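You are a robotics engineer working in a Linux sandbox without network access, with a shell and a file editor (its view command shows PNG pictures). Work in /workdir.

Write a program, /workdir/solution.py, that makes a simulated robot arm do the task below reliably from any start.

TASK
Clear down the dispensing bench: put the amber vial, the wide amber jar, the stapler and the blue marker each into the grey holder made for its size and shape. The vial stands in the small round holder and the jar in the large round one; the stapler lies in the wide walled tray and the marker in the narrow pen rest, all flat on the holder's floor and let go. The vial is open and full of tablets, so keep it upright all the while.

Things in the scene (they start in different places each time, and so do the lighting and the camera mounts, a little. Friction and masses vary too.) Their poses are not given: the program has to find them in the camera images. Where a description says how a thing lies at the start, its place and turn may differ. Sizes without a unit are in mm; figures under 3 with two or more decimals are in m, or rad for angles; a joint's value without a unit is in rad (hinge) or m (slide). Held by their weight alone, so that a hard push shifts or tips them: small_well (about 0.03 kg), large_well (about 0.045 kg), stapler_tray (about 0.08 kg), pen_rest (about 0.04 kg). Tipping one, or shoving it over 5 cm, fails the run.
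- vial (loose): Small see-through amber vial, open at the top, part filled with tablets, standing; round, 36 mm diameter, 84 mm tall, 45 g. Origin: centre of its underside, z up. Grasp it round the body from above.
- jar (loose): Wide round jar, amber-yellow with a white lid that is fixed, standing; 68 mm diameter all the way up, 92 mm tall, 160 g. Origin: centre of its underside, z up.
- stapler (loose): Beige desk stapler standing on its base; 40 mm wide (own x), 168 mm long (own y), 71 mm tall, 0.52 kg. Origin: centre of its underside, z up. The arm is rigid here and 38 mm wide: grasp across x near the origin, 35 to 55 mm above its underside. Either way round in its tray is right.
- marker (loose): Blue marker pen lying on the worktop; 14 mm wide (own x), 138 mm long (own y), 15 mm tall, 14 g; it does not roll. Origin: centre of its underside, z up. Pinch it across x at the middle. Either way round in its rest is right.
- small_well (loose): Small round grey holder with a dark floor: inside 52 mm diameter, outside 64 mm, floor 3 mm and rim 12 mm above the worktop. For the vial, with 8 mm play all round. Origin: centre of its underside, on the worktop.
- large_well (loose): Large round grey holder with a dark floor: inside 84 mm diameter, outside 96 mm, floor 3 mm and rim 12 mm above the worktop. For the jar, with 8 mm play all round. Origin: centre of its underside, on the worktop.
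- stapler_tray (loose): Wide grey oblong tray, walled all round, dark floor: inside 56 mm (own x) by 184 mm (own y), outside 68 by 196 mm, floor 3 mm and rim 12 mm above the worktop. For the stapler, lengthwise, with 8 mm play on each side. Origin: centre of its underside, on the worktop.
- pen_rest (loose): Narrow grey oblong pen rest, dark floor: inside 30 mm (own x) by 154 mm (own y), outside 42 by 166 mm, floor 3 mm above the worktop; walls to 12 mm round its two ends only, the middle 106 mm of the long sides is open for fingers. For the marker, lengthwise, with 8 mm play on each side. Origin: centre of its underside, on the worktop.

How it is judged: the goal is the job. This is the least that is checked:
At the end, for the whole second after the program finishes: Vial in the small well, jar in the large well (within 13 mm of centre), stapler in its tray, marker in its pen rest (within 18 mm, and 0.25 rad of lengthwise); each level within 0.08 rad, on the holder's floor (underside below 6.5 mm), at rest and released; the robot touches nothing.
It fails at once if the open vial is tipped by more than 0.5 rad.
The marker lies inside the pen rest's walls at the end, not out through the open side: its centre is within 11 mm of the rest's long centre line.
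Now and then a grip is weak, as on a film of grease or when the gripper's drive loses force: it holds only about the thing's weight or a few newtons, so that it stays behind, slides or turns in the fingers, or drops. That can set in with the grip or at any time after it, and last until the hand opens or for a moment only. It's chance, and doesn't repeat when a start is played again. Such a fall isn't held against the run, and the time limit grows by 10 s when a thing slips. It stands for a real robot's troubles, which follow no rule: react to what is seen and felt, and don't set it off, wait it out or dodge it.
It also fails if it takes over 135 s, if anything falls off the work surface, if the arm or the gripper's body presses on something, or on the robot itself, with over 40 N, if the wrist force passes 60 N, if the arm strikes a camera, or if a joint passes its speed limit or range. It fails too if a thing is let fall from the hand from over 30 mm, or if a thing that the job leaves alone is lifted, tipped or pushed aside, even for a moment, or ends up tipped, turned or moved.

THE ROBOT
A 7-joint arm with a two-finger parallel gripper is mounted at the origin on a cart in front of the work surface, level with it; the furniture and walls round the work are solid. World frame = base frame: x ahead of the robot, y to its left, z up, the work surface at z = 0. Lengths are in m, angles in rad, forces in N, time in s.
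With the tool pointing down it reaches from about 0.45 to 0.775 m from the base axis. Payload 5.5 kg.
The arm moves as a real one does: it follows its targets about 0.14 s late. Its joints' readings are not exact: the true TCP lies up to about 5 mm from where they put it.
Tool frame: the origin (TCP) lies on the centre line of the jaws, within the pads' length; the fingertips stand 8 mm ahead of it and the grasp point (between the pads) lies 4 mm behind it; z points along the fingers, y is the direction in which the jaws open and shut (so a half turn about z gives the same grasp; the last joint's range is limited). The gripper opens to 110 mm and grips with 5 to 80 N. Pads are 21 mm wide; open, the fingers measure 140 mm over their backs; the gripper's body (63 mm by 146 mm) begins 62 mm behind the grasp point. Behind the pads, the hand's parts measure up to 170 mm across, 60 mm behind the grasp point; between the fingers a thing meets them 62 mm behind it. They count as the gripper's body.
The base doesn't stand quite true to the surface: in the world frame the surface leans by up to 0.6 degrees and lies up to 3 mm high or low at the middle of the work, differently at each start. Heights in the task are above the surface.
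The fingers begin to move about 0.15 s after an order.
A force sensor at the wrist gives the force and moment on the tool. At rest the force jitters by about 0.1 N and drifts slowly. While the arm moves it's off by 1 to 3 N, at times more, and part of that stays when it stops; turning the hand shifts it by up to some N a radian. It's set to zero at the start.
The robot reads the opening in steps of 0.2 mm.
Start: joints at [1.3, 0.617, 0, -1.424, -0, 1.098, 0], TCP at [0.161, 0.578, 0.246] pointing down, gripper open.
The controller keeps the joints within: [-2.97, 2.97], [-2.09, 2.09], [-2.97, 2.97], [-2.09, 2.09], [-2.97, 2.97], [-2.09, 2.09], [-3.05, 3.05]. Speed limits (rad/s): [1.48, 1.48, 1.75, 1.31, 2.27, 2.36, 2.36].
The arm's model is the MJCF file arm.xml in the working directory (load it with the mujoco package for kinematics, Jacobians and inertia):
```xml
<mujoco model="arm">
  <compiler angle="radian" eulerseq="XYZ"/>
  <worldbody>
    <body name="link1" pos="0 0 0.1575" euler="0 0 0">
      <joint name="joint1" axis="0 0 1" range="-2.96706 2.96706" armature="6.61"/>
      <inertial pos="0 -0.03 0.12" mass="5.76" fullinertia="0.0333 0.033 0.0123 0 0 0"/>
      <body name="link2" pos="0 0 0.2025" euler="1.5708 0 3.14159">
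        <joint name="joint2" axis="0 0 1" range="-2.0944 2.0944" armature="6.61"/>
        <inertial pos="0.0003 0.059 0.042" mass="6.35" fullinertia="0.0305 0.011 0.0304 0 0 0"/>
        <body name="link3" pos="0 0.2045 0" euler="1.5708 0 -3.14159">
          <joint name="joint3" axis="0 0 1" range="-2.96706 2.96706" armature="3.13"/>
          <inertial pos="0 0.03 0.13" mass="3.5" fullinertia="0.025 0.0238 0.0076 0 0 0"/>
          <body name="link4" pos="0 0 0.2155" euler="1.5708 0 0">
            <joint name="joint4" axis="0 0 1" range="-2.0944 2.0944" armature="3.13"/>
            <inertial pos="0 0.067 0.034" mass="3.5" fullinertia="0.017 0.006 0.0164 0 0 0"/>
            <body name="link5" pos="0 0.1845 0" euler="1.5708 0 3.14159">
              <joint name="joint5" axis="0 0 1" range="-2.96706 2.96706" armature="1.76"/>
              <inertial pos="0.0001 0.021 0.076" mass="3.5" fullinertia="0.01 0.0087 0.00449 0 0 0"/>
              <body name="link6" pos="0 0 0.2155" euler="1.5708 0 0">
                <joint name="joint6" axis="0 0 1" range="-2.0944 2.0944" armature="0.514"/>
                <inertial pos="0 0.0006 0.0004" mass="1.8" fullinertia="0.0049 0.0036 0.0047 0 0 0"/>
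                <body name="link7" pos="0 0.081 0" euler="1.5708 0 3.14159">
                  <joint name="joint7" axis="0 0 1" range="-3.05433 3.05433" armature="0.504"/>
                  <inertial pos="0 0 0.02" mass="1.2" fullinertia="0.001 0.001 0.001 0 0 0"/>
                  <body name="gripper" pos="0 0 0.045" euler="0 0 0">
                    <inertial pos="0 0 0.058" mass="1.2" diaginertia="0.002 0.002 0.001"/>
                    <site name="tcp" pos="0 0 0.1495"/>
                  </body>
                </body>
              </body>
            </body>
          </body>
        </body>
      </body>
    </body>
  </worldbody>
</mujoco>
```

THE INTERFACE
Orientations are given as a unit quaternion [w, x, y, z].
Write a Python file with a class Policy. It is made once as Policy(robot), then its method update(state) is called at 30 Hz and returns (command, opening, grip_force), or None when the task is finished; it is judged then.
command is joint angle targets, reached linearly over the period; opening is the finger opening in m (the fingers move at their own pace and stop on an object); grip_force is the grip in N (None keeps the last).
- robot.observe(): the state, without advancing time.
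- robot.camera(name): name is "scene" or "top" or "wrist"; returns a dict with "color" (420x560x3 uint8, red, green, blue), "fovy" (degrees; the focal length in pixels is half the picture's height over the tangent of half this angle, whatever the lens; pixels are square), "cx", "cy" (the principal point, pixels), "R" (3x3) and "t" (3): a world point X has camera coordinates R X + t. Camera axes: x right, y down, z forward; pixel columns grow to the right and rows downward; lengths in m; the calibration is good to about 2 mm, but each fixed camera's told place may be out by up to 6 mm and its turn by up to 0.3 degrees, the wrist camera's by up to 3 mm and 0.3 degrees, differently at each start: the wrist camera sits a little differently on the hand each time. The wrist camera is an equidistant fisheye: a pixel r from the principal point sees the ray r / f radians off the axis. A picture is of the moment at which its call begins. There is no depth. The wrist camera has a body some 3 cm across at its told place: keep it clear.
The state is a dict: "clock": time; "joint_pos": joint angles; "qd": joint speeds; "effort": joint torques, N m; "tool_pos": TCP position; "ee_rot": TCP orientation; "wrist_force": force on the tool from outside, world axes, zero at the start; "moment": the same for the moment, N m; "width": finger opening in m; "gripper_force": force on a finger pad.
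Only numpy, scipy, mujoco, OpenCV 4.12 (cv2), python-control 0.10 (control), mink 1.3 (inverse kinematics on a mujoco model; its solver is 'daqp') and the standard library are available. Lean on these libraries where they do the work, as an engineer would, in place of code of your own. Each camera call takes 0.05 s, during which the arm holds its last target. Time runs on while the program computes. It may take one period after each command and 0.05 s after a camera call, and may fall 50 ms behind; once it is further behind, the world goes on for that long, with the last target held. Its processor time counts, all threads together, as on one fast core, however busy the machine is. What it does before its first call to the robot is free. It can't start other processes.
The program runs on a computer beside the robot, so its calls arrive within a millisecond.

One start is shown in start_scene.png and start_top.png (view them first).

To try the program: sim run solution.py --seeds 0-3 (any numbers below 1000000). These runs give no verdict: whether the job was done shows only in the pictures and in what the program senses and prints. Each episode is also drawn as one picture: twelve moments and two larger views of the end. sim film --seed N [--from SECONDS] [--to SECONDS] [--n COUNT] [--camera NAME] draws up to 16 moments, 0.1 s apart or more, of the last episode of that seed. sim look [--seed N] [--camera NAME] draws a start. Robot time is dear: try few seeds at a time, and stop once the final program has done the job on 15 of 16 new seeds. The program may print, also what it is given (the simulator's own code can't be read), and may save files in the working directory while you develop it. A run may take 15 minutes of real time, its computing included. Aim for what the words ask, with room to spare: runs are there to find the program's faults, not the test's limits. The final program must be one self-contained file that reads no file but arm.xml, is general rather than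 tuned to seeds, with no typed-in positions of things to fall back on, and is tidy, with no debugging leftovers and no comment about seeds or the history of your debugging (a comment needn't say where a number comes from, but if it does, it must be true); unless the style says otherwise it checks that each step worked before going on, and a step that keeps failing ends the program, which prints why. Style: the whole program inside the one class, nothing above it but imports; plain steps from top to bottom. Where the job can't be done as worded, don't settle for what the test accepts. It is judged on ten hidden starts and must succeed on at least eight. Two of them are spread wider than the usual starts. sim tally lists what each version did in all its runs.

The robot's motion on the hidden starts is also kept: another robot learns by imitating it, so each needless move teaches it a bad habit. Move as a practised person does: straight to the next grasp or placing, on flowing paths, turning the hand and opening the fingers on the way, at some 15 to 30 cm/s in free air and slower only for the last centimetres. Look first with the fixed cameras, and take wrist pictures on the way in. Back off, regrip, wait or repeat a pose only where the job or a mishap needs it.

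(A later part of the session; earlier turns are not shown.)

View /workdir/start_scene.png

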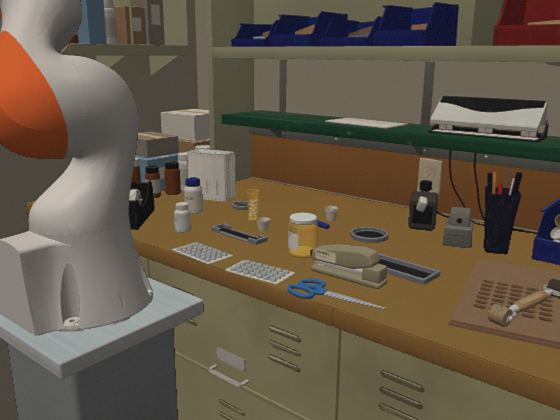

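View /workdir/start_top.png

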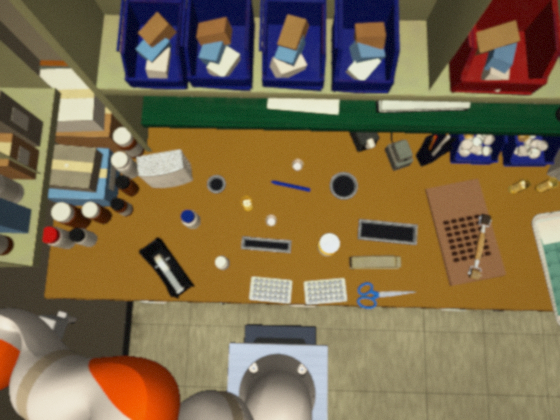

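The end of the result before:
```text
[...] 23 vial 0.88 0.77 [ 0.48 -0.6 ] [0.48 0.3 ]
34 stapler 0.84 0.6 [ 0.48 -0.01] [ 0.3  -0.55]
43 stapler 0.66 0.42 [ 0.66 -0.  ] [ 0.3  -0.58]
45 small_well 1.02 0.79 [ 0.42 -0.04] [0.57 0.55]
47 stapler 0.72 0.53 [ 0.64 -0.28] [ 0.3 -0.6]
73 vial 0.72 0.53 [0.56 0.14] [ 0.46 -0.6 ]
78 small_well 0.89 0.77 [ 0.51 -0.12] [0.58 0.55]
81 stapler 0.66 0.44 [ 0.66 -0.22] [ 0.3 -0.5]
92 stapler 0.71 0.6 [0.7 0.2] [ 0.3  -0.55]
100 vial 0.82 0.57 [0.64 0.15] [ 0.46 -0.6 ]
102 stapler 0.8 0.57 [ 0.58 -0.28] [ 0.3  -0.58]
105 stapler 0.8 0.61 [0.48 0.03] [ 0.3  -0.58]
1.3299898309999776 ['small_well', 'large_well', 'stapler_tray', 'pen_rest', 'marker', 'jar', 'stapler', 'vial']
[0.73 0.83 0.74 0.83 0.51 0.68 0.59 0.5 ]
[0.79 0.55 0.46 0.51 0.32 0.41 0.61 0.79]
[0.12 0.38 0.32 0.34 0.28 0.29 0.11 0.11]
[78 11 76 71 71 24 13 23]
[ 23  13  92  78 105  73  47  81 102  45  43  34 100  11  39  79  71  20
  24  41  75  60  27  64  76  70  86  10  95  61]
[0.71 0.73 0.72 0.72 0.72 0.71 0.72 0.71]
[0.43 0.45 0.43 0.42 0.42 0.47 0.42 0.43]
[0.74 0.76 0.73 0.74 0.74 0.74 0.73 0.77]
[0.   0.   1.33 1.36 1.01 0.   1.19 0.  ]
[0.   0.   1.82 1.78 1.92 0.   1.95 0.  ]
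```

```bash
cd /workdir; cat > dev/task.py <<'E'
    def __init__(self, robot):
        cv2.setNumThreads(1)
        self.robot = robot
        model = mujoco.MjModel.from_xml_path("arm.xml")
        self.arm = mink.Configuration(model)
        self.tool_task = mink.FrameTask("tcp", "site", position_cost=1.0, orientation_cost=0.2)
        self.elbow_task = mink.PostureTask(model, cost=[0, 0, 0.05, 0, 0, 0, 0])
        self.elbow_task.set_target(np.zeros(7))
        rows, cols = np.indices(self.CELLS) * self.CELL
        self.cells = np.stack([self.CORNER[0] + rows, self.CORNER[1] + cols, 0 * rows], -1)
        self.draws = np.vstack([np.zeros(5), np.random.default_rng(0).normal(size=(1500, 5))])
        self.shape = self.make_shapes()
        self.pose = {}              # best estimates
        self.rough = {}             # places as the top camera gave them
        self.spread = {}            # covariances of the poses that the wrist camera has seen
        self.errors = {}            # name: (place, wrist's place less top's, variance)
        self.held = None
        self.grip = None            # the held thing's pose in the hand
        self.unchecked = None       # let go, but not yet seen to be in its holder
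        self.todo = []
        self.pushes = []            # recent upward forces on the hand
        self.velocity = np.zeros(5)
        self.effort = 0.0           # the fastest joint's share of its speed limit
        self.opening, self.force = 0.11, 20
        self.script = self.run()

    def update(self, state):
        self.state = state
        self.hand = self.hand_pose(state)
        self.pushes = self.pushes[-14:] + [state["wrist_force"][2]]
        try:
            next(self.script)
        except StopIteration:
            return None
        return self.joints(), self.opening, self.force

    # ----------------------------------------------------------------- the job
    # Steps are generators that yield once a period and return what went wrong, if anything.

    def run(self):
        self.arm.update(self.state["joint_pos"])
        self.target = self.hand.copy()
        missing = self.survey()
        if missing:
            print(f"Stopped: the top camera does not show the {missing}.")
            return
        self.todo = self.choose_order()
        failures = dict.fromkeys(self.todo, 0)
        while self.todo:
            name = self.todo[0]
            trouble = (yield from self.pick(name)) or (yield from self.place(name))
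            if trouble:
                failures[name] += 1
                print(f"The {name} {trouble}.")
                found = yield from self.find_again(name)
                if not found:
                    print(f"Stopped: the {name} is not to be seen standing as it should on the bench.")
                    return
            else:
                self.todo.remove(name)
                failures[name] += 0.5
                if not self.todo:
                    yield from self.withdraw(0.15)
            if self.todo and failures[self.todo[0]] >= self.TRIES:
                print(f"Stopped: the {self.todo[0]} is not in its holder after {self.TRIES} tries.")
                return
        print("All four things are in their holders.")

    def survey(self):
        """Look with all three cameras before moving. Returns the name of anything not found."""
        top, scene = self.picture("top"), self.picture("scene")
        self.calibrate_wrist()
        for name in self.PATCH:
            if not self.locate(name, top):
                return name
        self.clutter = self.clutter_heights(top, scene)
        return None

    def choose_order(self):
        """The order with the least empty travel among those that leave the hand room."""
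        crowding = {}

        def cost(order):
            # The marker's low grasp gains from the bench's height having been measured before.
            total, at = 1.0 * (order[0] == "marker"), self.hand
            for i, name in enumerate(order):
                holder, key = self.HOLDER[name], (name, frozenset(order[:i]))
                if key not in crowding:
                    moved = {done: self.pose[self.HOLDER[done]] for done in order[:i]}
                    heights = self.heights({**self.pose, **moved}, (name, holder), 0.004)
                    crowding[key] = sum(self.best_yaw(name, spot, heights)[1] for spot in (name, holder))
                total += np.linalg.norm((self.pose[name] - at)[:2]) + crowding[key]
                at = self.pose[holder]
            return total

        return list(min(itertools.permutations(self.HOLDER), key=cost))

    def pick(self, name):
        width, height = self.SIZE[name][1:]
        self.grip = np.array([0, 0, -self.GRASP[name][0], 0, 0])
        self.face(name, name)
        looks, seen = [0.10, 0.05, 0.015], 0
        for _ in self.travel(name, gate=height + self.TIP + 0.02, cruise=0.15):
            yield
            self.check_last_placing()
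            if not self.unchecked:
                self.opening = width + self.GAPE
            if seen < 2 and self.look_is_due(name, looks):
                seen += self.look(name, self.wrist_picture())
            if not looks and not seen:
                return "is not where it was expected"
            if not looks and self.push() > 7:
                yield from self.ease_off(0.003)
                if self.hand[2] > self.hand_for(name)[2] + 0.01:
                    return "cannot be reached: the hand met something"
                break
        yield from self.wait_for(lambda: abs(self.hand[2] - self.target[2]) < 0.008, 0.5)

        self.opening, self.force = 0.0, self.GRASP[name][1]
        yield from self.wait_for(lambda: self.state["gripper_force"] > 0.8 * self.force, 1.2)
        if not -0.006 < self.state["width"] - width < 0.004:
            yield from self.release(name)
            return f"was not gripped: the fingers stopped at {self.state['width'] * 1000:.0f} mm"
        self.held = name
        self.grip[:3] = self.rotation(self.hand).T @ (self.pose[name] - self.hand)[:3] * (1, 0, 1)
        return None

    def place(self, name):
        holder, gripped = self.HOLDER[name], self.state["width"]
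        self.face(name, holder)
        looks, seen = [0.10, 0.04, 0.008], 0
        for to_go in self.travel(holder, gate=self.RIM + 0.02 - self.grip[2], overshoot=0.012):
            yield
            if self.state["width"] < gripped - 0.005:
                self.pose[name] = np.r_[self.hand[:2], self.pose[name][2], self.hand[3], 0]
                self.held = None
                return "slipped out of the fingers"
            if self.look_is_due(holder, looks):
                cam = self.wrist_picture()
                self.look_in_hand(cam)
                seen += self.look(holder, cam)
            if not looks and self.push() > (3 if to_go < 0.006 else 7):
                break
        yield from self.ease_off(0.0)
        self.pose[name] = self.held_pose()
        yield from self.release(name)
        self.unchecked = name
        return None

    def release(self, name):
        self.held = None
        self.opening = min(max(self.state["width"], self.SIZE[name][1]) + 0.018, 0.11)
        yield from self.wait_for(lambda: self.state["width"] > self.opening - 0.012, 1.0)

    def check_last_placing(self):
        """Once the rising hand has a view of the thing just let go, put it back on the list unless it is home."""
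        name = self.unchecked
        if name and self.hand[2] > self.SIZE[name][2] + 0.035:
            self.unchecked = None
            if not self.is_home(name, self.wrist_picture()):
                print(f"The {name} is not seated in its holder.")
                self.todo.append(name)

    def is_home(self, name, cam):
        holder = self.HOLDER[name]
        self.spread[name] = np.diag([0.004, 0.004, 0.004, 0.03, 1e-4]) ** 2
        self.look(holder, cam)
        if not self.look(name, cam):
            return False
        off = self.rotation(self.pose[holder]).T @ (self.pose[name] - self.pose[holder])[:3]
        twist = abs(np.sin(self.pose[name][3] - self.pose[holder][3])) * self.SIZE[name][0] / 2
        reach = np.hypot(*off[:2]) if name in self.ROUND else max(abs(off[0]), abs(off[1]) + twist)
        return reach < 0.0095

    def find_again(self, name):
        """After a mishap, look for the thing under the hand, and failing that from above."""
        yield from self.withdraw(0.17)
        self.spread[name] = np.diag([0.012, 0.012, 0.002, 0.08, 1e-4]) ** 2
        if self.look(name, self.wrist_picture()):
            return True
        bearing = np.arctan2(self.hand[1], self.hand[0])
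        swing = -0.9 if bearing < 0 else 0.9
        swing = np.clip(bearing + swing, -1.2, 1.2) - bearing
        aside = self.NEAREST * np.array([np.cos(bearing + swing), np.sin(bearing + swing)])
        yield from self.follow(self.plan(np.r_[aside, 0.22, self.target[3] + swing, 0], 0.2))
        return self.locate(name, self.picture("top"))

    # ------------------------------------------------------- where things are

    def top_error(self, place):
        """The top camera's error at a place, and its variance, from a plane through those measured."""
        error, variance, here = np.zeros(3), np.zeros(3), np.r_[1, place[0] - 0.55, place[1]]
        for axis, size in enumerate((0.007, 0.007, 0.004)):
            information, evidence = np.diag(np.array([size, 0.007, 0.007]) ** -2.0), np.zeros(3)
            for spot, measured, noise in self.errors.values():
                there = np.r_[1, spot[0] - 0.55, spot[1]]
                information += np.outer(there, there) / noise[axis]
                evidence += there * measured[axis] / noise[axis]
            gain = np.linalg.solve(information, here)
            error[axis], variance[axis] = gain @ evidence, gain @ here
        return error, variance

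    def locate(self, name, top):
        """Find a thing in the top camera's picture."""
        others = [(pose, self.body(other)) for other, pose in self.pose.items()
                  if other != name and other in self.HOLDER]
        pose, score = self.find(name, top, self.cover(top, others, 2))
        if score < 0.25:
            return False
        self.rough[name] = pose[:3].copy()
        pose[:3] += self.top_error(pose)[0]
        self.pose[name], self.shape[name] = pose, self.make_shapes()[name]
        self.spread.pop(name, None)
        return True

    def calibrate_wrist(self):
        """Find how far the wrist camera is from its told place by where it sees the pads."""
        cam = self.picture("wrist")
        spread = np.diag([0.002, 0.002, 0.002, 1e-4, 1e-4]) ** 2
        seen, _, _, support = self.fit("pads", cam, self.fingers(self.state["width"], 0.003, 0.018),
                                       self.hand, spread, self.cover(cam, [], 0))
        self.mount_error = cam["R"] @ (seen - self.hand)[:3] * (support > 0.7)

    def wrist_picture(self):
        self.hand = self.hand_pose(self.robot.observe())
        cam = self.picture("wrist")
        cam["t"] = cam["t"] + self.mount_error
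        return cam

    def hidden(self, name, cam):
        """Mask of what the hand and the other things hide in a wrist picture."""
        parts = self.fingers(self.state["width"], 0.015, 0.08)
        parts.append(self.box((-0.032, 0.032), (-0.085, 0.085), (0.08,)))
        solids = [(self.hand, part) for part in parts]
        for other in self.HOLDER:
            pose = self.held_pose() if other == self.held else self.pose[other]
            if other != name and np.linalg.norm((pose - self.hand)[:2]) < 0.2:
                solids.append((pose, self.shape[other] if other == "stapler" else self.body(other)))
        return self.cover(cam, solids, 6)

    def look_is_due(self, name, distances):
        """True as the hand comes within each of the distances of a thing, which are then used up."""
        away = np.linalg.norm((self.hand_for(name) - self.hand)[:2])
        due = bool(distances) and away < distances[0] and self.aloft
        while due and distances and away < distances[0]:
            distances.pop(0)
        return due

    def look(self, name, cam):
        """Refine the pose of something that stands on the bench. Returns whether it was seen."""
        if name in self.spread:
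            spread = self.spread[name] + np.diag([0.0015, 0.0015, 0.0007, 0.01, 1e-4]) ** 2
        else:
            spread = np.diag(np.r_[self.top_error(self.pose[name])[1] + np.array([0.003, 0.003, 0.001]) ** 2,
                                   0.04 ** 2, 1e-8])
        if name in self.ROUND:
            spread[3, :], spread[:, 3], spread[3, 3] = 0, 0, 1e-8
        pose, spread, in_view, support = self.fit(name, cam, [self.shape[name]], self.pose[name],
                                                  spread, self.hidden(name, cam))
        if in_view < 0.25 or support < (0.5 if name == "vial" else 0.7):
            return False
        self.pose[name], self.spread[name] = pose, spread
        if name in self.rough:
            noise = np.diag(spread)[:3] + np.array([0.0025, 0.0025, 0.001]) ** 2
            self.errors[name] = (pose[:3].copy(), pose[:3] - self.rough[name], noise)
        for other in self.rough.keys() - self.spread.keys():
            self.pose[other][:3] = self.rough[other] + self.top_error(self.rough[other])[0]
        return True

    def held_pose(self):
        return np.r_[self.to_world(self.hand, self.grip[:3]), self.hand[3:] + self.grip[3:]]

    def look_in_hand(self, cam):
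        """Notice the held thing having slid down or swung about the pads."""
        name, before = self.held, self.held_pose()
        ahead, aside, _ = self.rotation(self.hand).T
        modes = np.array([np.r_[ahead * self.grip[2], 0, 1] * 0.12, (0, 0, 0.007, 0, 0), (0, 0, 0, 0.005, 0),
                          np.r_[ahead, 0, 0] * 0.001, np.r_[aside, 0, 0] * 0.0005])
        pose, _, in_view, support = self.fit(name, cam, [self.shape[name]], before,
                                             modes.T @ modes, self.hidden(name, cam))

    # ------------------------------------------------------------------ moving

    def hand_pose(self, state):
        ahead = Rotation.from_quat(state["ee_rot"], scalar_first=True).as_matrix()[:, 0]
        unwound = state["joint_pos"][0] - state["joint_pos"][6] - np.pi
        yaw = unwound + (np.arctan2(ahead[1], ahead[0]) - unwound + np.pi) % (2 * np.pi) - np.pi
        return np.r_[state["tool_pos"], yaw, -np.arcsin(ahead[2])]

    def hand_for(self, spot):
        """The hand's pose that has the gripped thing where it stands, or on a holder's floor."""
        pose = np.r_[self.pose[spot][:4], -self.grip[4]]
        pose[2] += 0 if spot in self.HOLDER else self.FLOOR
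        pose[:3] -= self.rotation(pose) @ self.grip[:3]
        return pose

    def fingers(self, width, thickness, top):
        return [self.box((-0.0107, 0.0107), (side * width / 2, side * (width / 2 + thickness)), (-self.TIP, top))
                for side in (-1, 1)]

    def underside(self, width):
        """Points under the fingertips, the hand's body and its camera."""
        across = np.outer((-1, 1), width / 2 + np.array([0, 0.008, 0.016])).ravel()
        return np.vstack([self.box((-0.011, 0, 0.011), across, (-self.TIP,)),
                          self.box(np.linspace(-0.032, 0.032, 5), np.linspace(-0.085, 0.085, 13), (self.PALM,)),
                          self.box((-0.08, -0.05), (0.003, 0.033), (0.11,))])

    def heights(self, poses, leave_out, margin):
        """Height map of the clutter and the things at the given poses, grown by a margin."""
        shift = (self.top_error((0.55, 0))[0][:2] / self.CELL).round().astype(int)
        heights = np.roll(self.clutter, shift, (0, 1))
        for name in poses.keys() - set(leave_out):
            plan = (self.to_world(poses[name], self.slab(name, (0,)))[:, :2] - self.CORNER) / self.CELL
            hull = cv2.convexHull(plan[:, ::-1].round().astype(np.int32))
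            heights = np.maximum(heights, cv2.fillConvexPoly(np.zeros_like(heights), hull, self.SIZE[name][2]))
        size = 2 * round(margin / self.CELL) + 1
        return cv2.dilate(heights, cv2.getStructuringElement(cv2.MORPH_ELLIPSE, (size, size)))

    def touching_heights(self, heights, poses, points):
        """For each hand pose and each of its points, the TCP height at which the point would touch."""
        spots = (poses[:, :1] + 1j * poses[:, 1:2]
                 + np.exp(1j * poses[:, 3:4]) * (points[:, 0] + 1j * points[:, 1]) - complex(*self.CORNER))
        return self.sample(heights, np.stack([spots.imag, spots.real], -1) / self.CELL) - points[:, 2]

    def best_yaw(self, name, spot, heights):
        """The yaw for handling a thing at a spot: roomy first, then little turning. Returns yaw, crowding."""
        pose = self.pose[spot]
        yaws = (self.target[3] + np.radians(np.arange(-120, 121, 5)) if name in self.ROUND else
                pose[3] + np.pi * np.arange(-3, 4))
        last_joint = np.arctan2(pose[1], pose[0]) - yaws - np.pi
        yaws = yaws[abs(last_joint) < 2.85]
        poses = np.c_[np.tile(pose[:3], (len(yaws), 1)), yaws]
        points = self.underside(self.SIZE[name][1] + self.GAPE)
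        crowding = np.zeros(len(yaws))
        for grown, weight in ((heights, 30), (cv2.dilate(heights, np.ones((5, 5))), 6)):
            overlap = self.touching_heights(grown, poses, points) + 0.003 - self.GRASP[name][0]
            crowding += weight * np.clip(overlap, 0, 0.02).sum(1)
        forward = pose[0] + (np.exp(1j * yaws[:, None]) * (points[:, 0] + 1j * points[:, 1])).real.max(1)
        crowding += 150 * np.maximum(forward - self.SHELF_X, 0)
        best = np.argmin(crowding + 0.3 * abs(yaws - self.target[3]))
        return yaws[best], crowding[best]

    def face(self, name, spot):
        """Choose the hand's yaw at a spot, and turn the spot's own frame to match."""
        yaw, _ = self.best_yaw(name, spot, self.heights(self.pose, (name, self.HOLDER[name]), 0.004))
        if name not in self.ROUND and np.cos(yaw - self.pose[spot][3]) < 0:
            self.shape[spot] = self.shape[spot] * (-1, -1, 1)
        self.pose[spot][3:] = yaw, 0

    def ramp(self, seconds, easing):
        """Progress from 0 to 1, period by period: at an even pace, eased in and out."""
        pace = np.convolve(np.ones(int(seconds / self.DT) + 1), np.hanning(round(easing / self.DT) + 2)[1:-1] ** 0.5)
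        return np.r_[0, np.cumsum(pace)] / pace.sum()

    def plan(self, goal, gate, cruise=0.0):
        """One arch of hand poses to the goal: rising, crossing and sinking overlap as far as is clear."""
        start, change = self.target, goal - self.target
        line = start + np.linspace(0, 1, 60)[:, None] * change
        radius = np.hypot(line[:, 0], line[:, 1])
        bow = np.sin(np.linspace(0, np.pi, 60)) + 1e-6
        short = min(self.NEAREST, radius[0], radius[-1]) - radius
        line[:, :2] *= (1 + bow * max((short / bow).max(), 0) / radius)[:, None]
        length = np.linalg.norm(np.diff(line[:, :2], axis=0), axis=1).sum()
        progress = self.ramp(max(length / self.SPEED, abs(change[3:]).max() / self.TURN_SPEED), 0.45)
        across = np.stack([np.interp(progress, np.linspace(0, 1, 60), axis) for axis in line.T], 1)

        points = self.underside(self.state["width"])
        if self.held:
            a, b = np.array(self.SIZE[self.held][:2]) / 2
            below = self.box(np.linspace(-a, a, 13), np.linspace(-b, b, 5), (-0.008,))
            points = np.vstack([points, self.to_world(self.grip, below)])
        need = self.touching_heights(self.heights(self.pose, (self.held,), 0.012), across, points).max(1) + 0.018
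        sweep = length + 0.085 * abs(change[3])
        need = np.maximum(need, gate * (progress > 0.5))
        need *= (progress * sweep > 0.002) & ((1 - progress) * sweep > 0.002)
        peak = max(need.max() + 0.012, cruise, goal[2], start[2])

        up = start[2] + (peak - start[2]) * self.ramp((peak - start[2]) / self.LIFT_SPEED, 0.35)
        down = peak + (goal[2] - peak) * self.ramp((peak - goal[2]) / self.LIFT_SPEED, 0.45)
        ticks = np.arange(len(across))
        set_off = max((np.searchsorted(up, need) - ticks).max(), 0)
        last_above = np.searchsorted(-down, -need, side="right") - 1
        sink = max(set_off + (ticks - last_above).max(), np.searchsorted(up, peak - 0.002))
        ticks = np.arange(sink + len(down))
        path = across[np.clip(ticks - set_off, 0, len(across) - 1)]
        path[:, 2] = up[np.minimum(ticks, len(up) - 1)] + down[np.maximum(ticks - sink, 0)] - peak
        return path

    def follow(self, path, shift=lambda: np.zeros(5)):
        """Move along a path, blending in the latest shift of its goal, and never rushing a joint."""
        index, rate, blend, offset = 0.0, 1.0, np.zeros(5), np.zeros(5)
        while index < len(path) - 1:
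            wanted = shift()
            blend += 0.35 * (wanted - blend)
            offset += 0.35 * (blend - offset)
            off_line = np.linalg.norm((wanted - offset) * (1, 1, 1, 0.08, 0.08)) > 0.004
            arriving = np.linalg.norm((path[int(index)] - path[-1])[:2]) < 0.01
            allowed = min(0.3 if off_line and arriving else 1.0, 0.7 * rate / max(self.effort, 0.01))
            rate += np.clip(allowed - rate, -0.2, 0.1)
            index = min(index + rate, len(path) - 1)
            pose = np.array([np.interp(index, np.arange(len(path)), axis) for axis in path.T]) + offset
            self.velocity, self.target = pose - self.target, pose
            yield

    def travel(self, spot, gate, cruise=0.0, overshoot=0.0):
        """Go to a spot, coming straight down from the gate height. Yields the height still to go.

        With an overshoot the hand ends by creeping on that far past the goal, feeling for contact.
        """
        goal = self.hand_for(spot)
        path = self.plan(goal + (0, 0, 0.009 if overshoot else 0, 0, 0), gate, cruise)
        if overshoot:
            extra = round(overshoot / self.CREEP / self.DT) + 6
            path = np.vstack([path, np.tile(path[-1], (extra, 1))])
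            path[-extra - 9:, 2] -= np.arange(extra + 9) * self.CREEP * self.DT
        self.aloft = False
        for _ in self.follow(path, lambda: self.hand_for(spot) - goal):
            self.aloft = self.aloft or self.hand[2] > max(gate, cruise) - 0.015
            yield self.hand[2] - self.hand_for(spot)[2]

    def withdraw(self, height):
        """Come smoothly to a halt while rising to at least the given height."""
        rise = max(height - self.target[2] - 3 * self.velocity[2], 0)
        progress = self.ramp(rise / self.LIFT_SPEED, 0.4)
        path = self.target + np.outer(3 * (1 - 0.75 ** np.arange(len(progress))), self.velocity)
        path[:, 2] += rise * progress
        yield from self.follow(path)
        yield from self.wait_for(lambda: np.linalg.norm((self.hand - self.target)[:3]) < 0.003, 0.5)
        self.check_last_placing()

    def push(self):
        """How much harder the hand is pushed up than it was a moment ago."""
        return self.pushes[-1] - np.median(self.pushes[:10])

    def ease_off(self, lift):
        self.target[2] = self.hand[2] + lift
        self.velocity = np.zeros(5)
        yield

    def wait_for(self, condition, seconds):
        for _ in range(round(seconds / self.DT)):
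            if condition():
                return
            yield

    def joints(self):
        """Joint targets for the hand's target pose."""
        before = self.arm.q
        tool = mink.SO3.from_matrix(self.rotation(self.target) * (1, -1, -1))
        self.tool_task.set_target(mink.SE3.from_rotation_and_translation(tool, self.target[:3]))
        for _ in range(2):
            self.arm.integrate_inplace(mink.solve_ik(self.arm, [self.tool_task, self.elbow_task], 1.0, "daqp", 1e-6), 1.0)
        step = self.arm.q - before
        self.effort = np.max(abs(step) / self.JOINT_SPEEDS) / self.DT
        self.arm.update(before + step * 0.9 / max(self.effort, 0.9))
        return self.arm.q

E
python - <<'E'
s=open('dev/vision.py').read()
s=s.replace("(radius < self.FARTHEST)\n","(radius < self.FARTHEST)\n        reachable &= (self.cells[..., 0] > 0.35) & (abs(self.cells[..., 1]) < 0.5)\n")
s=s.replace("run = np.r_[0, np.cumsum(steps)]","run = np.r_[0, np.cumsum(steps ** 0.7)]").replace("points evenly spaced along","points along")
h=open('dev/head.py').read().replace("0.44, 0.80 ","0.44, 0.79 ").replace("    TRIES = 4\n","    JOINT_SPEEDS = (1.48, 1.48, 1.75, 1.31, 2.27, 2.36, 2.36)\n    TRIES = 4\n    GAPE = 0.028                              # how much wider than a thing the fingers open\n")
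t=open('dev/task.py').read().replace("        self.held = name\n","        self.held = name\n        self.rough.pop(name, None)\n")
open('solution.py','w').write(h+t+s)
E
cat > dev/wrap.py <<'E'

import pickle, time
Base = Policy
np.set_printoptions(precision=1, suppress=True, linewidth=170)
class Policy(Base):
    def __init__(s, r):
        super().__init__(r); s.T=[]; s.F=[]; s.C={}; s.N=[]
    def say(s,*a): s.N.append('%.2f '%s.state['clock']+' '.join(map(str,a)))
    def picture(s,n):
        c=super().picture(n)
        if n!='wrist': s.C.setdefault(n,[]).append(c)
        return c
    def fit(s,name,cam,parts,pose,spread,hidden):
        r=super().fit(name,cam,parts,pose,spread,hidden)
        s.F.append(dict(t=s.state['clock'],name=name,cam=cam,parts=parts,pose=pose.copy(),spread=spread.copy(),hidden=hidden,r=(r[0].copy(),)+r[1:],held=s.held,hand=s.hand.copy(),width=s.state['width']))
        s.say(len(s.F)-1,'INHAND' if name==s.held else 'fit',name,r[0][:3]*1000,'d',(r[0]-pose)*1000,'sd',np.sqrt(np.diag(r[1]))[:3]*1000,'view %.2f sup %.2f'%r[2:4],'h %.0f'%(s.hand[2]*1000))
        return r
    def is_home(s,n,cam):
        r=super().is_home(n,cam);h=s.HOLDER[n]
        s.say('HOME',n,r,s.rotation(s.pose[h]).T@(s.pose[n]-s.pose[h])[:3]*1000,'%.3f'%(s.pose[n][3]-s.pose[h][3]));return r
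    def ease_off(s,l):
        s.say('TOUCH',s.held,'push %.1f'%s.push(),'dz %.1f'%(1000*(s.hand[2]-s.hand_for(s.HOLDER[s.held] if s.held else s.todo[0])[2])))
        return super().ease_off(l)
    def update(s,st):
        t=time.process_time();r=super().update(st)
        s.T.append(np.r_[st['clock'],s.hand,s.target,st['wrist_force'],st['moment'],st['width'],st['gripper_force'],s.held is not None,time.process_time()-t,s.force])
        if r is None:
            k='%.5f'%s.C['top'][0]['t'][0];pickle.dump((np.array(s.T),s.F,s.C,s.N,getattr(s,'clutter',0)),open(f'dev/log/{k}.pkl','wb'));print('LOG',k)
            for l in s.N:
                if 'HOME' in l or 'TOUCH' in l: print(l)
        return r
E
cat > dev/show.py <<'E'
import sys,pickle;sys.path.insert(0,'.')
from solution import *
import matplotlib;matplotlib.use('Agg');import matplotlib.pyplot as plt
T,F,C,N,H=pickle.load(open(f'dev/log/{sys.argv[1]}.pkl','rb'));P=Policy(None)
a,b=(float(sys.argv[2]),float(sys.argv[3])) if len(sys.argv)>2 else (0,999)
print('\n'.join(l for l in N if a<=float(l.split()[0])<=b));ims={}
for i,f in enumerate(F):
    if not a<=f['t']<=b or f['name']=='pads': continue
    c=f['cam'];im=ims.setdefault(f['t'],c['color'][...,::-1].copy());p=f['r'][0]
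    for part in f['parts']:
      for u in P.project(c,P.to_world(p,P.outline(c,p,part))): cv2.circle(im,tuple(u.round().astype(int)),1,(0,0,255) if f['held']==f['name'] else (0,255,0),-1)
    cv2.putText(im,'%.2f'%f['t'],(70,20),0,.6,(255,255,255))
I=[i[:360,60:440] for i in ims.values()][:30];I+=[np.zeros((360,380,3),'u1')]*(-len(I)%5)
if I: cv2.imwrite('/tmp/m.png',np.vstack([np.hstack(I[i:i+5]) for i in range(0,len(I),5)]))
T=T[(T[:,0]>=a)&(T[:,0]<=b)];t=T[:,0];f,x=plt.subplots(5,1,figsize=(18,11),sharex=True)
x[0].plot(t,T[:,3],t,T[:,8],t,T[:,17]);x[1].plot(t[1:],np.linalg.norm(np.diff(T[:,1:4],axis=0),axis=1)/np.diff(t),t[1:],T[1:,20]);x[2].plot(t,T[:,13]);x[3].plot(t,T[:,18]);x[4].plot(t,T[:,14:17])
for k in x:k.grid()
plt.tight_layout();plt.savefig('/tmp/m2.png')
E
cat > dev/go.sh <<'E'
cd /workdir; cat solution.py dev/wrap.py > dev/logged.py; sim run dev/logged.py --seeds $1
E
mkdir -p dev/log; sh dev/go.sh 0; python dev/show.py 0.01731
```

View /tmp/m.png

View /tmp/m2.png

```text
seed 0: ran (25.53 s, 0.65 s of it while the program computed)
  peaks (forces smoothed over 0.04 s; joint_speed as a share of its limit): {'wrist_N': 48.89, 'joint_speed': 0.64}
  printed:
    All four things are in their holders.
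    LOG 0.01731
    7.28 TOUCH jar push 44.4 dz 1.3
    8.15 HOME jar True [1.1 0.4 2.5] 0.000
    12.78 TOUCH marker push 19.4 dz -1.6
    13.48 HOME marker True [ 6.4 -0.5  3.8] -0.000
    17.75 TOUCH stapler push 30.9 dz 1.7
    18.58 HOME stapler True [0.3 0.5 4.8] -0.001
    23.02 TOUCH vial push 24.8 dz -0.6
    24.18 HOME vial True [0.6 0.1 1.9] 0.000
seed 0 drawn, picture: /workdir/pics/film_6_0.png
1 run
0.00 0 fit pads [160.  576.4 246. ] d [-0.5 -1.8  0.5  0.  -0. ] sd [0.1 0.1 0.2] view 1.00 sup 0.97 h 246
3.60 1 fit jar [554.1 -55.9   2.2] d [-5.9  4.1  2.2  0.  -0. ] sd [0.5 1.4 3.1] view 0.52 sup 1.00 h 208
3.78 2 fit jar [555.  -57.    1.9] d [ 0.9 -1.1 -0.3  0.  -0. ] sd [0.3 0.6 1.3] view 0.72 sup 1.00 h 180
6.17 3 INHAND jar [544.1 100.9  93.9] d [  0.8   1.6 -10.    0.1  36.5] sd [0.7 2.7 3.5] view 0.31 sup 0.90 h 159
6.17 4 fit large_well [531.3 185.6   1.7] d [-4.3 -5.1  0.2  0.   0. ] sd [0.3 0.2 0.9] view 1.00 sup 1.00 h 159
6.42 5 INHAND jar [538.4 151.6  72. ] d [  0.8   1.6 -10.    0.1  36.7] sd [0.7 2.7 3.4] view 0.31 sup 1.00 h 137
6.42 6 fit large_well [530.5 184.9   1.7] d [-0.7 -0.6 -0.   0.   0. ] sd [0.2 0.3 0.8] view 0.69 sup 1.00 h 137
6.67 7 INHAND jar [533.1 180.8  36.7] d [  0.8   1.7 -10.2   0.1  37.9] sd [0.7 2.7 3.4] view 0.31 sup 0.97 h 102
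6.67 8 fit large_well [530.2 184.4   1.6] d [-0.3 -0.5 -0.1 -0.  -0. ] sd [0.2 0.2 0.9] view 0.57 sup 1.00 h 102
7.28 TOUCH jar push 44.4 dz 1.3
8.15 9 fit large_well [530.  184.2   1.6] d [-0.3 -0.2 -0.   0.  -0. ] sd [0.3 0.3 1. ] view 0.53 sup 1.00 h 128
8.15 10 fit jar [530.1 183.1   4.1] d [-0.2 -1.4 -1.7 -0.  -0. ] sd [0.2 0.2 0.5] view 1.00 sup 1.00 h 128
8.15 HOME jar True [1.1 0.4 2.5] 0.000
8.53 11 fit marker [426.8  42.    1.6] d [-2.2 -1.7 -0.   5.4  0. ] sd [0.6 1.5 1.6] view 0.67 sup 0.88 h 150
8.78 12 fit marker [427.7  45.2   0.1] d [ 0.9  3.2 -1.5 -0.8  0. ] sd [0.4 0.9 1.5] view 1.00 sup 0.86 h 146
11.50 13 INHAND marker [578.1 -24.6 106.3] d [-0.4 -0.2 -2.   1.6 -7.6] sd [0.3 0.7 2.6] view 0.44 sup 0.67 h 120
11.50 14 fit pen_rest [658.  -64.2  -0. ] d [ -3.2  -0.8  -1.5 -29.6   0. ] sd [0.4 0.4 1.6] view 0.77 sup 0.89 h 120
11.75 15 INHAND marker [624.8 -47.2  80.7] d [-0.4 -0.2 -2.   1.6 -9.7] sd [0.3 0.8 2.6] view 0.44 sup 0.64 h 94
11.75 16 fit pen_rest [658.7 -63.4  -0.5] d [ 0.7  0.8 -0.5 -1.9 -0. ] sd [0.3 0.3 1.4] view 0.66 sup 0.98 h 94
12.00 17 INHAND marker [652.4 -60.8  44.8] d [-0.1  0.1 -0.7  0.6 -5.6] sd [0.3 1.  2.5] view 0.44 sup 0.64 h 57
12.00 18 fit pen_rest [659.5 -62.9  -0.4] d [0.8 0.4 0.1 0.9 0. ] sd [0.3 0.3 1.5] view 0.40 sup 0.97 h 57
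12.78 TOUCH marker push 19.4 dz -1.6
13.48 19 fit pen_rest [659.9 -62.8  -0.7] d [ 0.4  0.1 -0.4  2.   0. ] sd [0.2 0.3 1.1] view 0.66 sup 0.90 h 50
13.48 20 fit marker [659.  -69.2   3.1] d [-0.6 -6.3  2.5  1.6 -0. ] sd [0.2 0.8 2.4] view 0.79 sup 0.89 h 50
13.48 HOME marker True [ 6.4 -0.5  3.8] -0.000
14.63 21 fit stapler [ 487.  -389.5   -0.2] d [ -2.9   3.9  -0.  -38.9   0. ] sd [0.6 0.6 2.1] view 0.50 sup 0.90 h 149
14.85 22 fit stapler [ 487.8 -389.9   -0.1] d [ 0.8 -0.4  0.  -4.1  0. ] sd [0.4 0.7 1.5] view 0.75 sup 0.85 h 140
16.43 23 INHAND stapler [ 515.8 -384.2   59.5] d [  0.6  -2.8  -0.6  -1.4 -42.3] sd [0.3 1.2 1.7] view 0.47 sup 0.96 h 103
16.43 24 fit stapler_tray [ 606.6 -353.8   -2.1] d [ 1.8 -1.9 -1.9 -3.8  0. ] sd [0.2 0.3 0.5] view 1.00 sup 1.00 h 103
16.72 25 INHAND stapler [ 569.3 -367.8   80. ] d [  0.8  -2.6  -0.2  -2.2 -37.7] sd [0.3 1.2 1.7] view 0.47 sup 0.93 h 123
16.72 26 fit stapler_tray [ 605.9 -353.2   -2.2] d [-0.7  0.6 -0.1  1.1  0. ] sd [0.3 0.3 0.8] view 0.54 sup 1.00 h 123
16.97 27 INHAND stapler [ 600.5 -358.3   71.4] d [  0.9  -2.7  -0.1  -2.1 -40.3] sd [0.3 1.1 1.7] view 0.47 sup 0.96 h 115
16.97 28 fit stapler_tray [ 605.7 -352.9   -2.1] d [-0.2  0.3  0.1  1.5  0. ] sd [0.3 0.4 1. ] view 0.40 sup 1.00 h 115
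17.75 TOUCH stapler push 30.9 dz 1.7
18.58 29 fit stapler_tray [ 605.6 -353.1   -1.4] d [-0.1 -0.3  0.7 -1.8  0. ] sd [0.3 0.3 0.9] view 0.55 sup 1.00 h 109
18.58 30 fit stapler [ 606.2 -353.3    3.4] d [ 0.5 -0.5  0.9 -2.5 -0. ] sd [0.2 0.3 1.2] view 0.80 sup 0.99 h 109
18.58 HOME stapler True [0.3 0.5 4.8] -0.001
19.13 31 fit vial [ 554.1 -164.    -1.2] d [ 5.5 -2.2 -1.1 -0.   0. ] sd [0.3 0.2 1. ] view 1.00 sup 0.79 h 150
19.38 32 fit vial [ 553.  -164.2   -2. ] d [-1.1 -0.2 -0.8  0.   0. ] sd [0.2 0.3 1. ] view 1.00 sup 0.78 h 146
21.77 33 INHAND vial [616.   54.7  52.1] d [ 0.1 -0.1 -2.8  0.  -1.6] sd [0.8 3.1 3.9] view 0.25 sup 0.88 h 105
21.77 34 fit small_well [640.8 143.6  -0.2] d [ 0.2  0.3 -0.8  0.  -0. ] sd [0.2 0.2 0.8] view 1.00 sup 1.00 h 105
22.02 35 INHAND vial [630.4 105.4  51.3] d [ 0.1 -0.2 -2.6  0.  -3.8] sd [0.8 3.1 3.9] view 0.25 sup 0.88 h 104
22.02 36 fit small_well [639.9 143.3  -0.4] d [-1.  -0.3 -0.2 -0.   0. ] sd [0.2 0.2 0.7] view 0.93 sup 1.00 h 104
22.27 37 INHAND vial [638.8 136.6  39.8] d [ 0.1 -0.1 -2.7  0.  -2.8] sd [0.8 3.1 3.9] view 0.25 sup 0.88 h 93
22.27 38 fit small_well [639.3 142.8  -0.4] d [-0.5 -0.5 -0.   0.  -0. ] sd [0.2 0.3 0.8] view 0.70 sup 1.00 h 93
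23.02 TOUCH vial push 24.8 dz -0.6
24.18 39 fit small_well [638.8 142.8  -0.5] d [-0.5 -0.  -0.  -0.   0. ] sd [0.2 0.3 0.9] view 0.68 sup 1.00 h 148
24.18 40 fit vial [639.1 142.2   1.4] d [-0.4 -0.7 -0.4 -0.  -0. ] sd [0.2 0.7 1.5] view 1.00 sup 0.81 h 148
24.18 HOME vial True [0.6 0.1 1.9] 0.000
```

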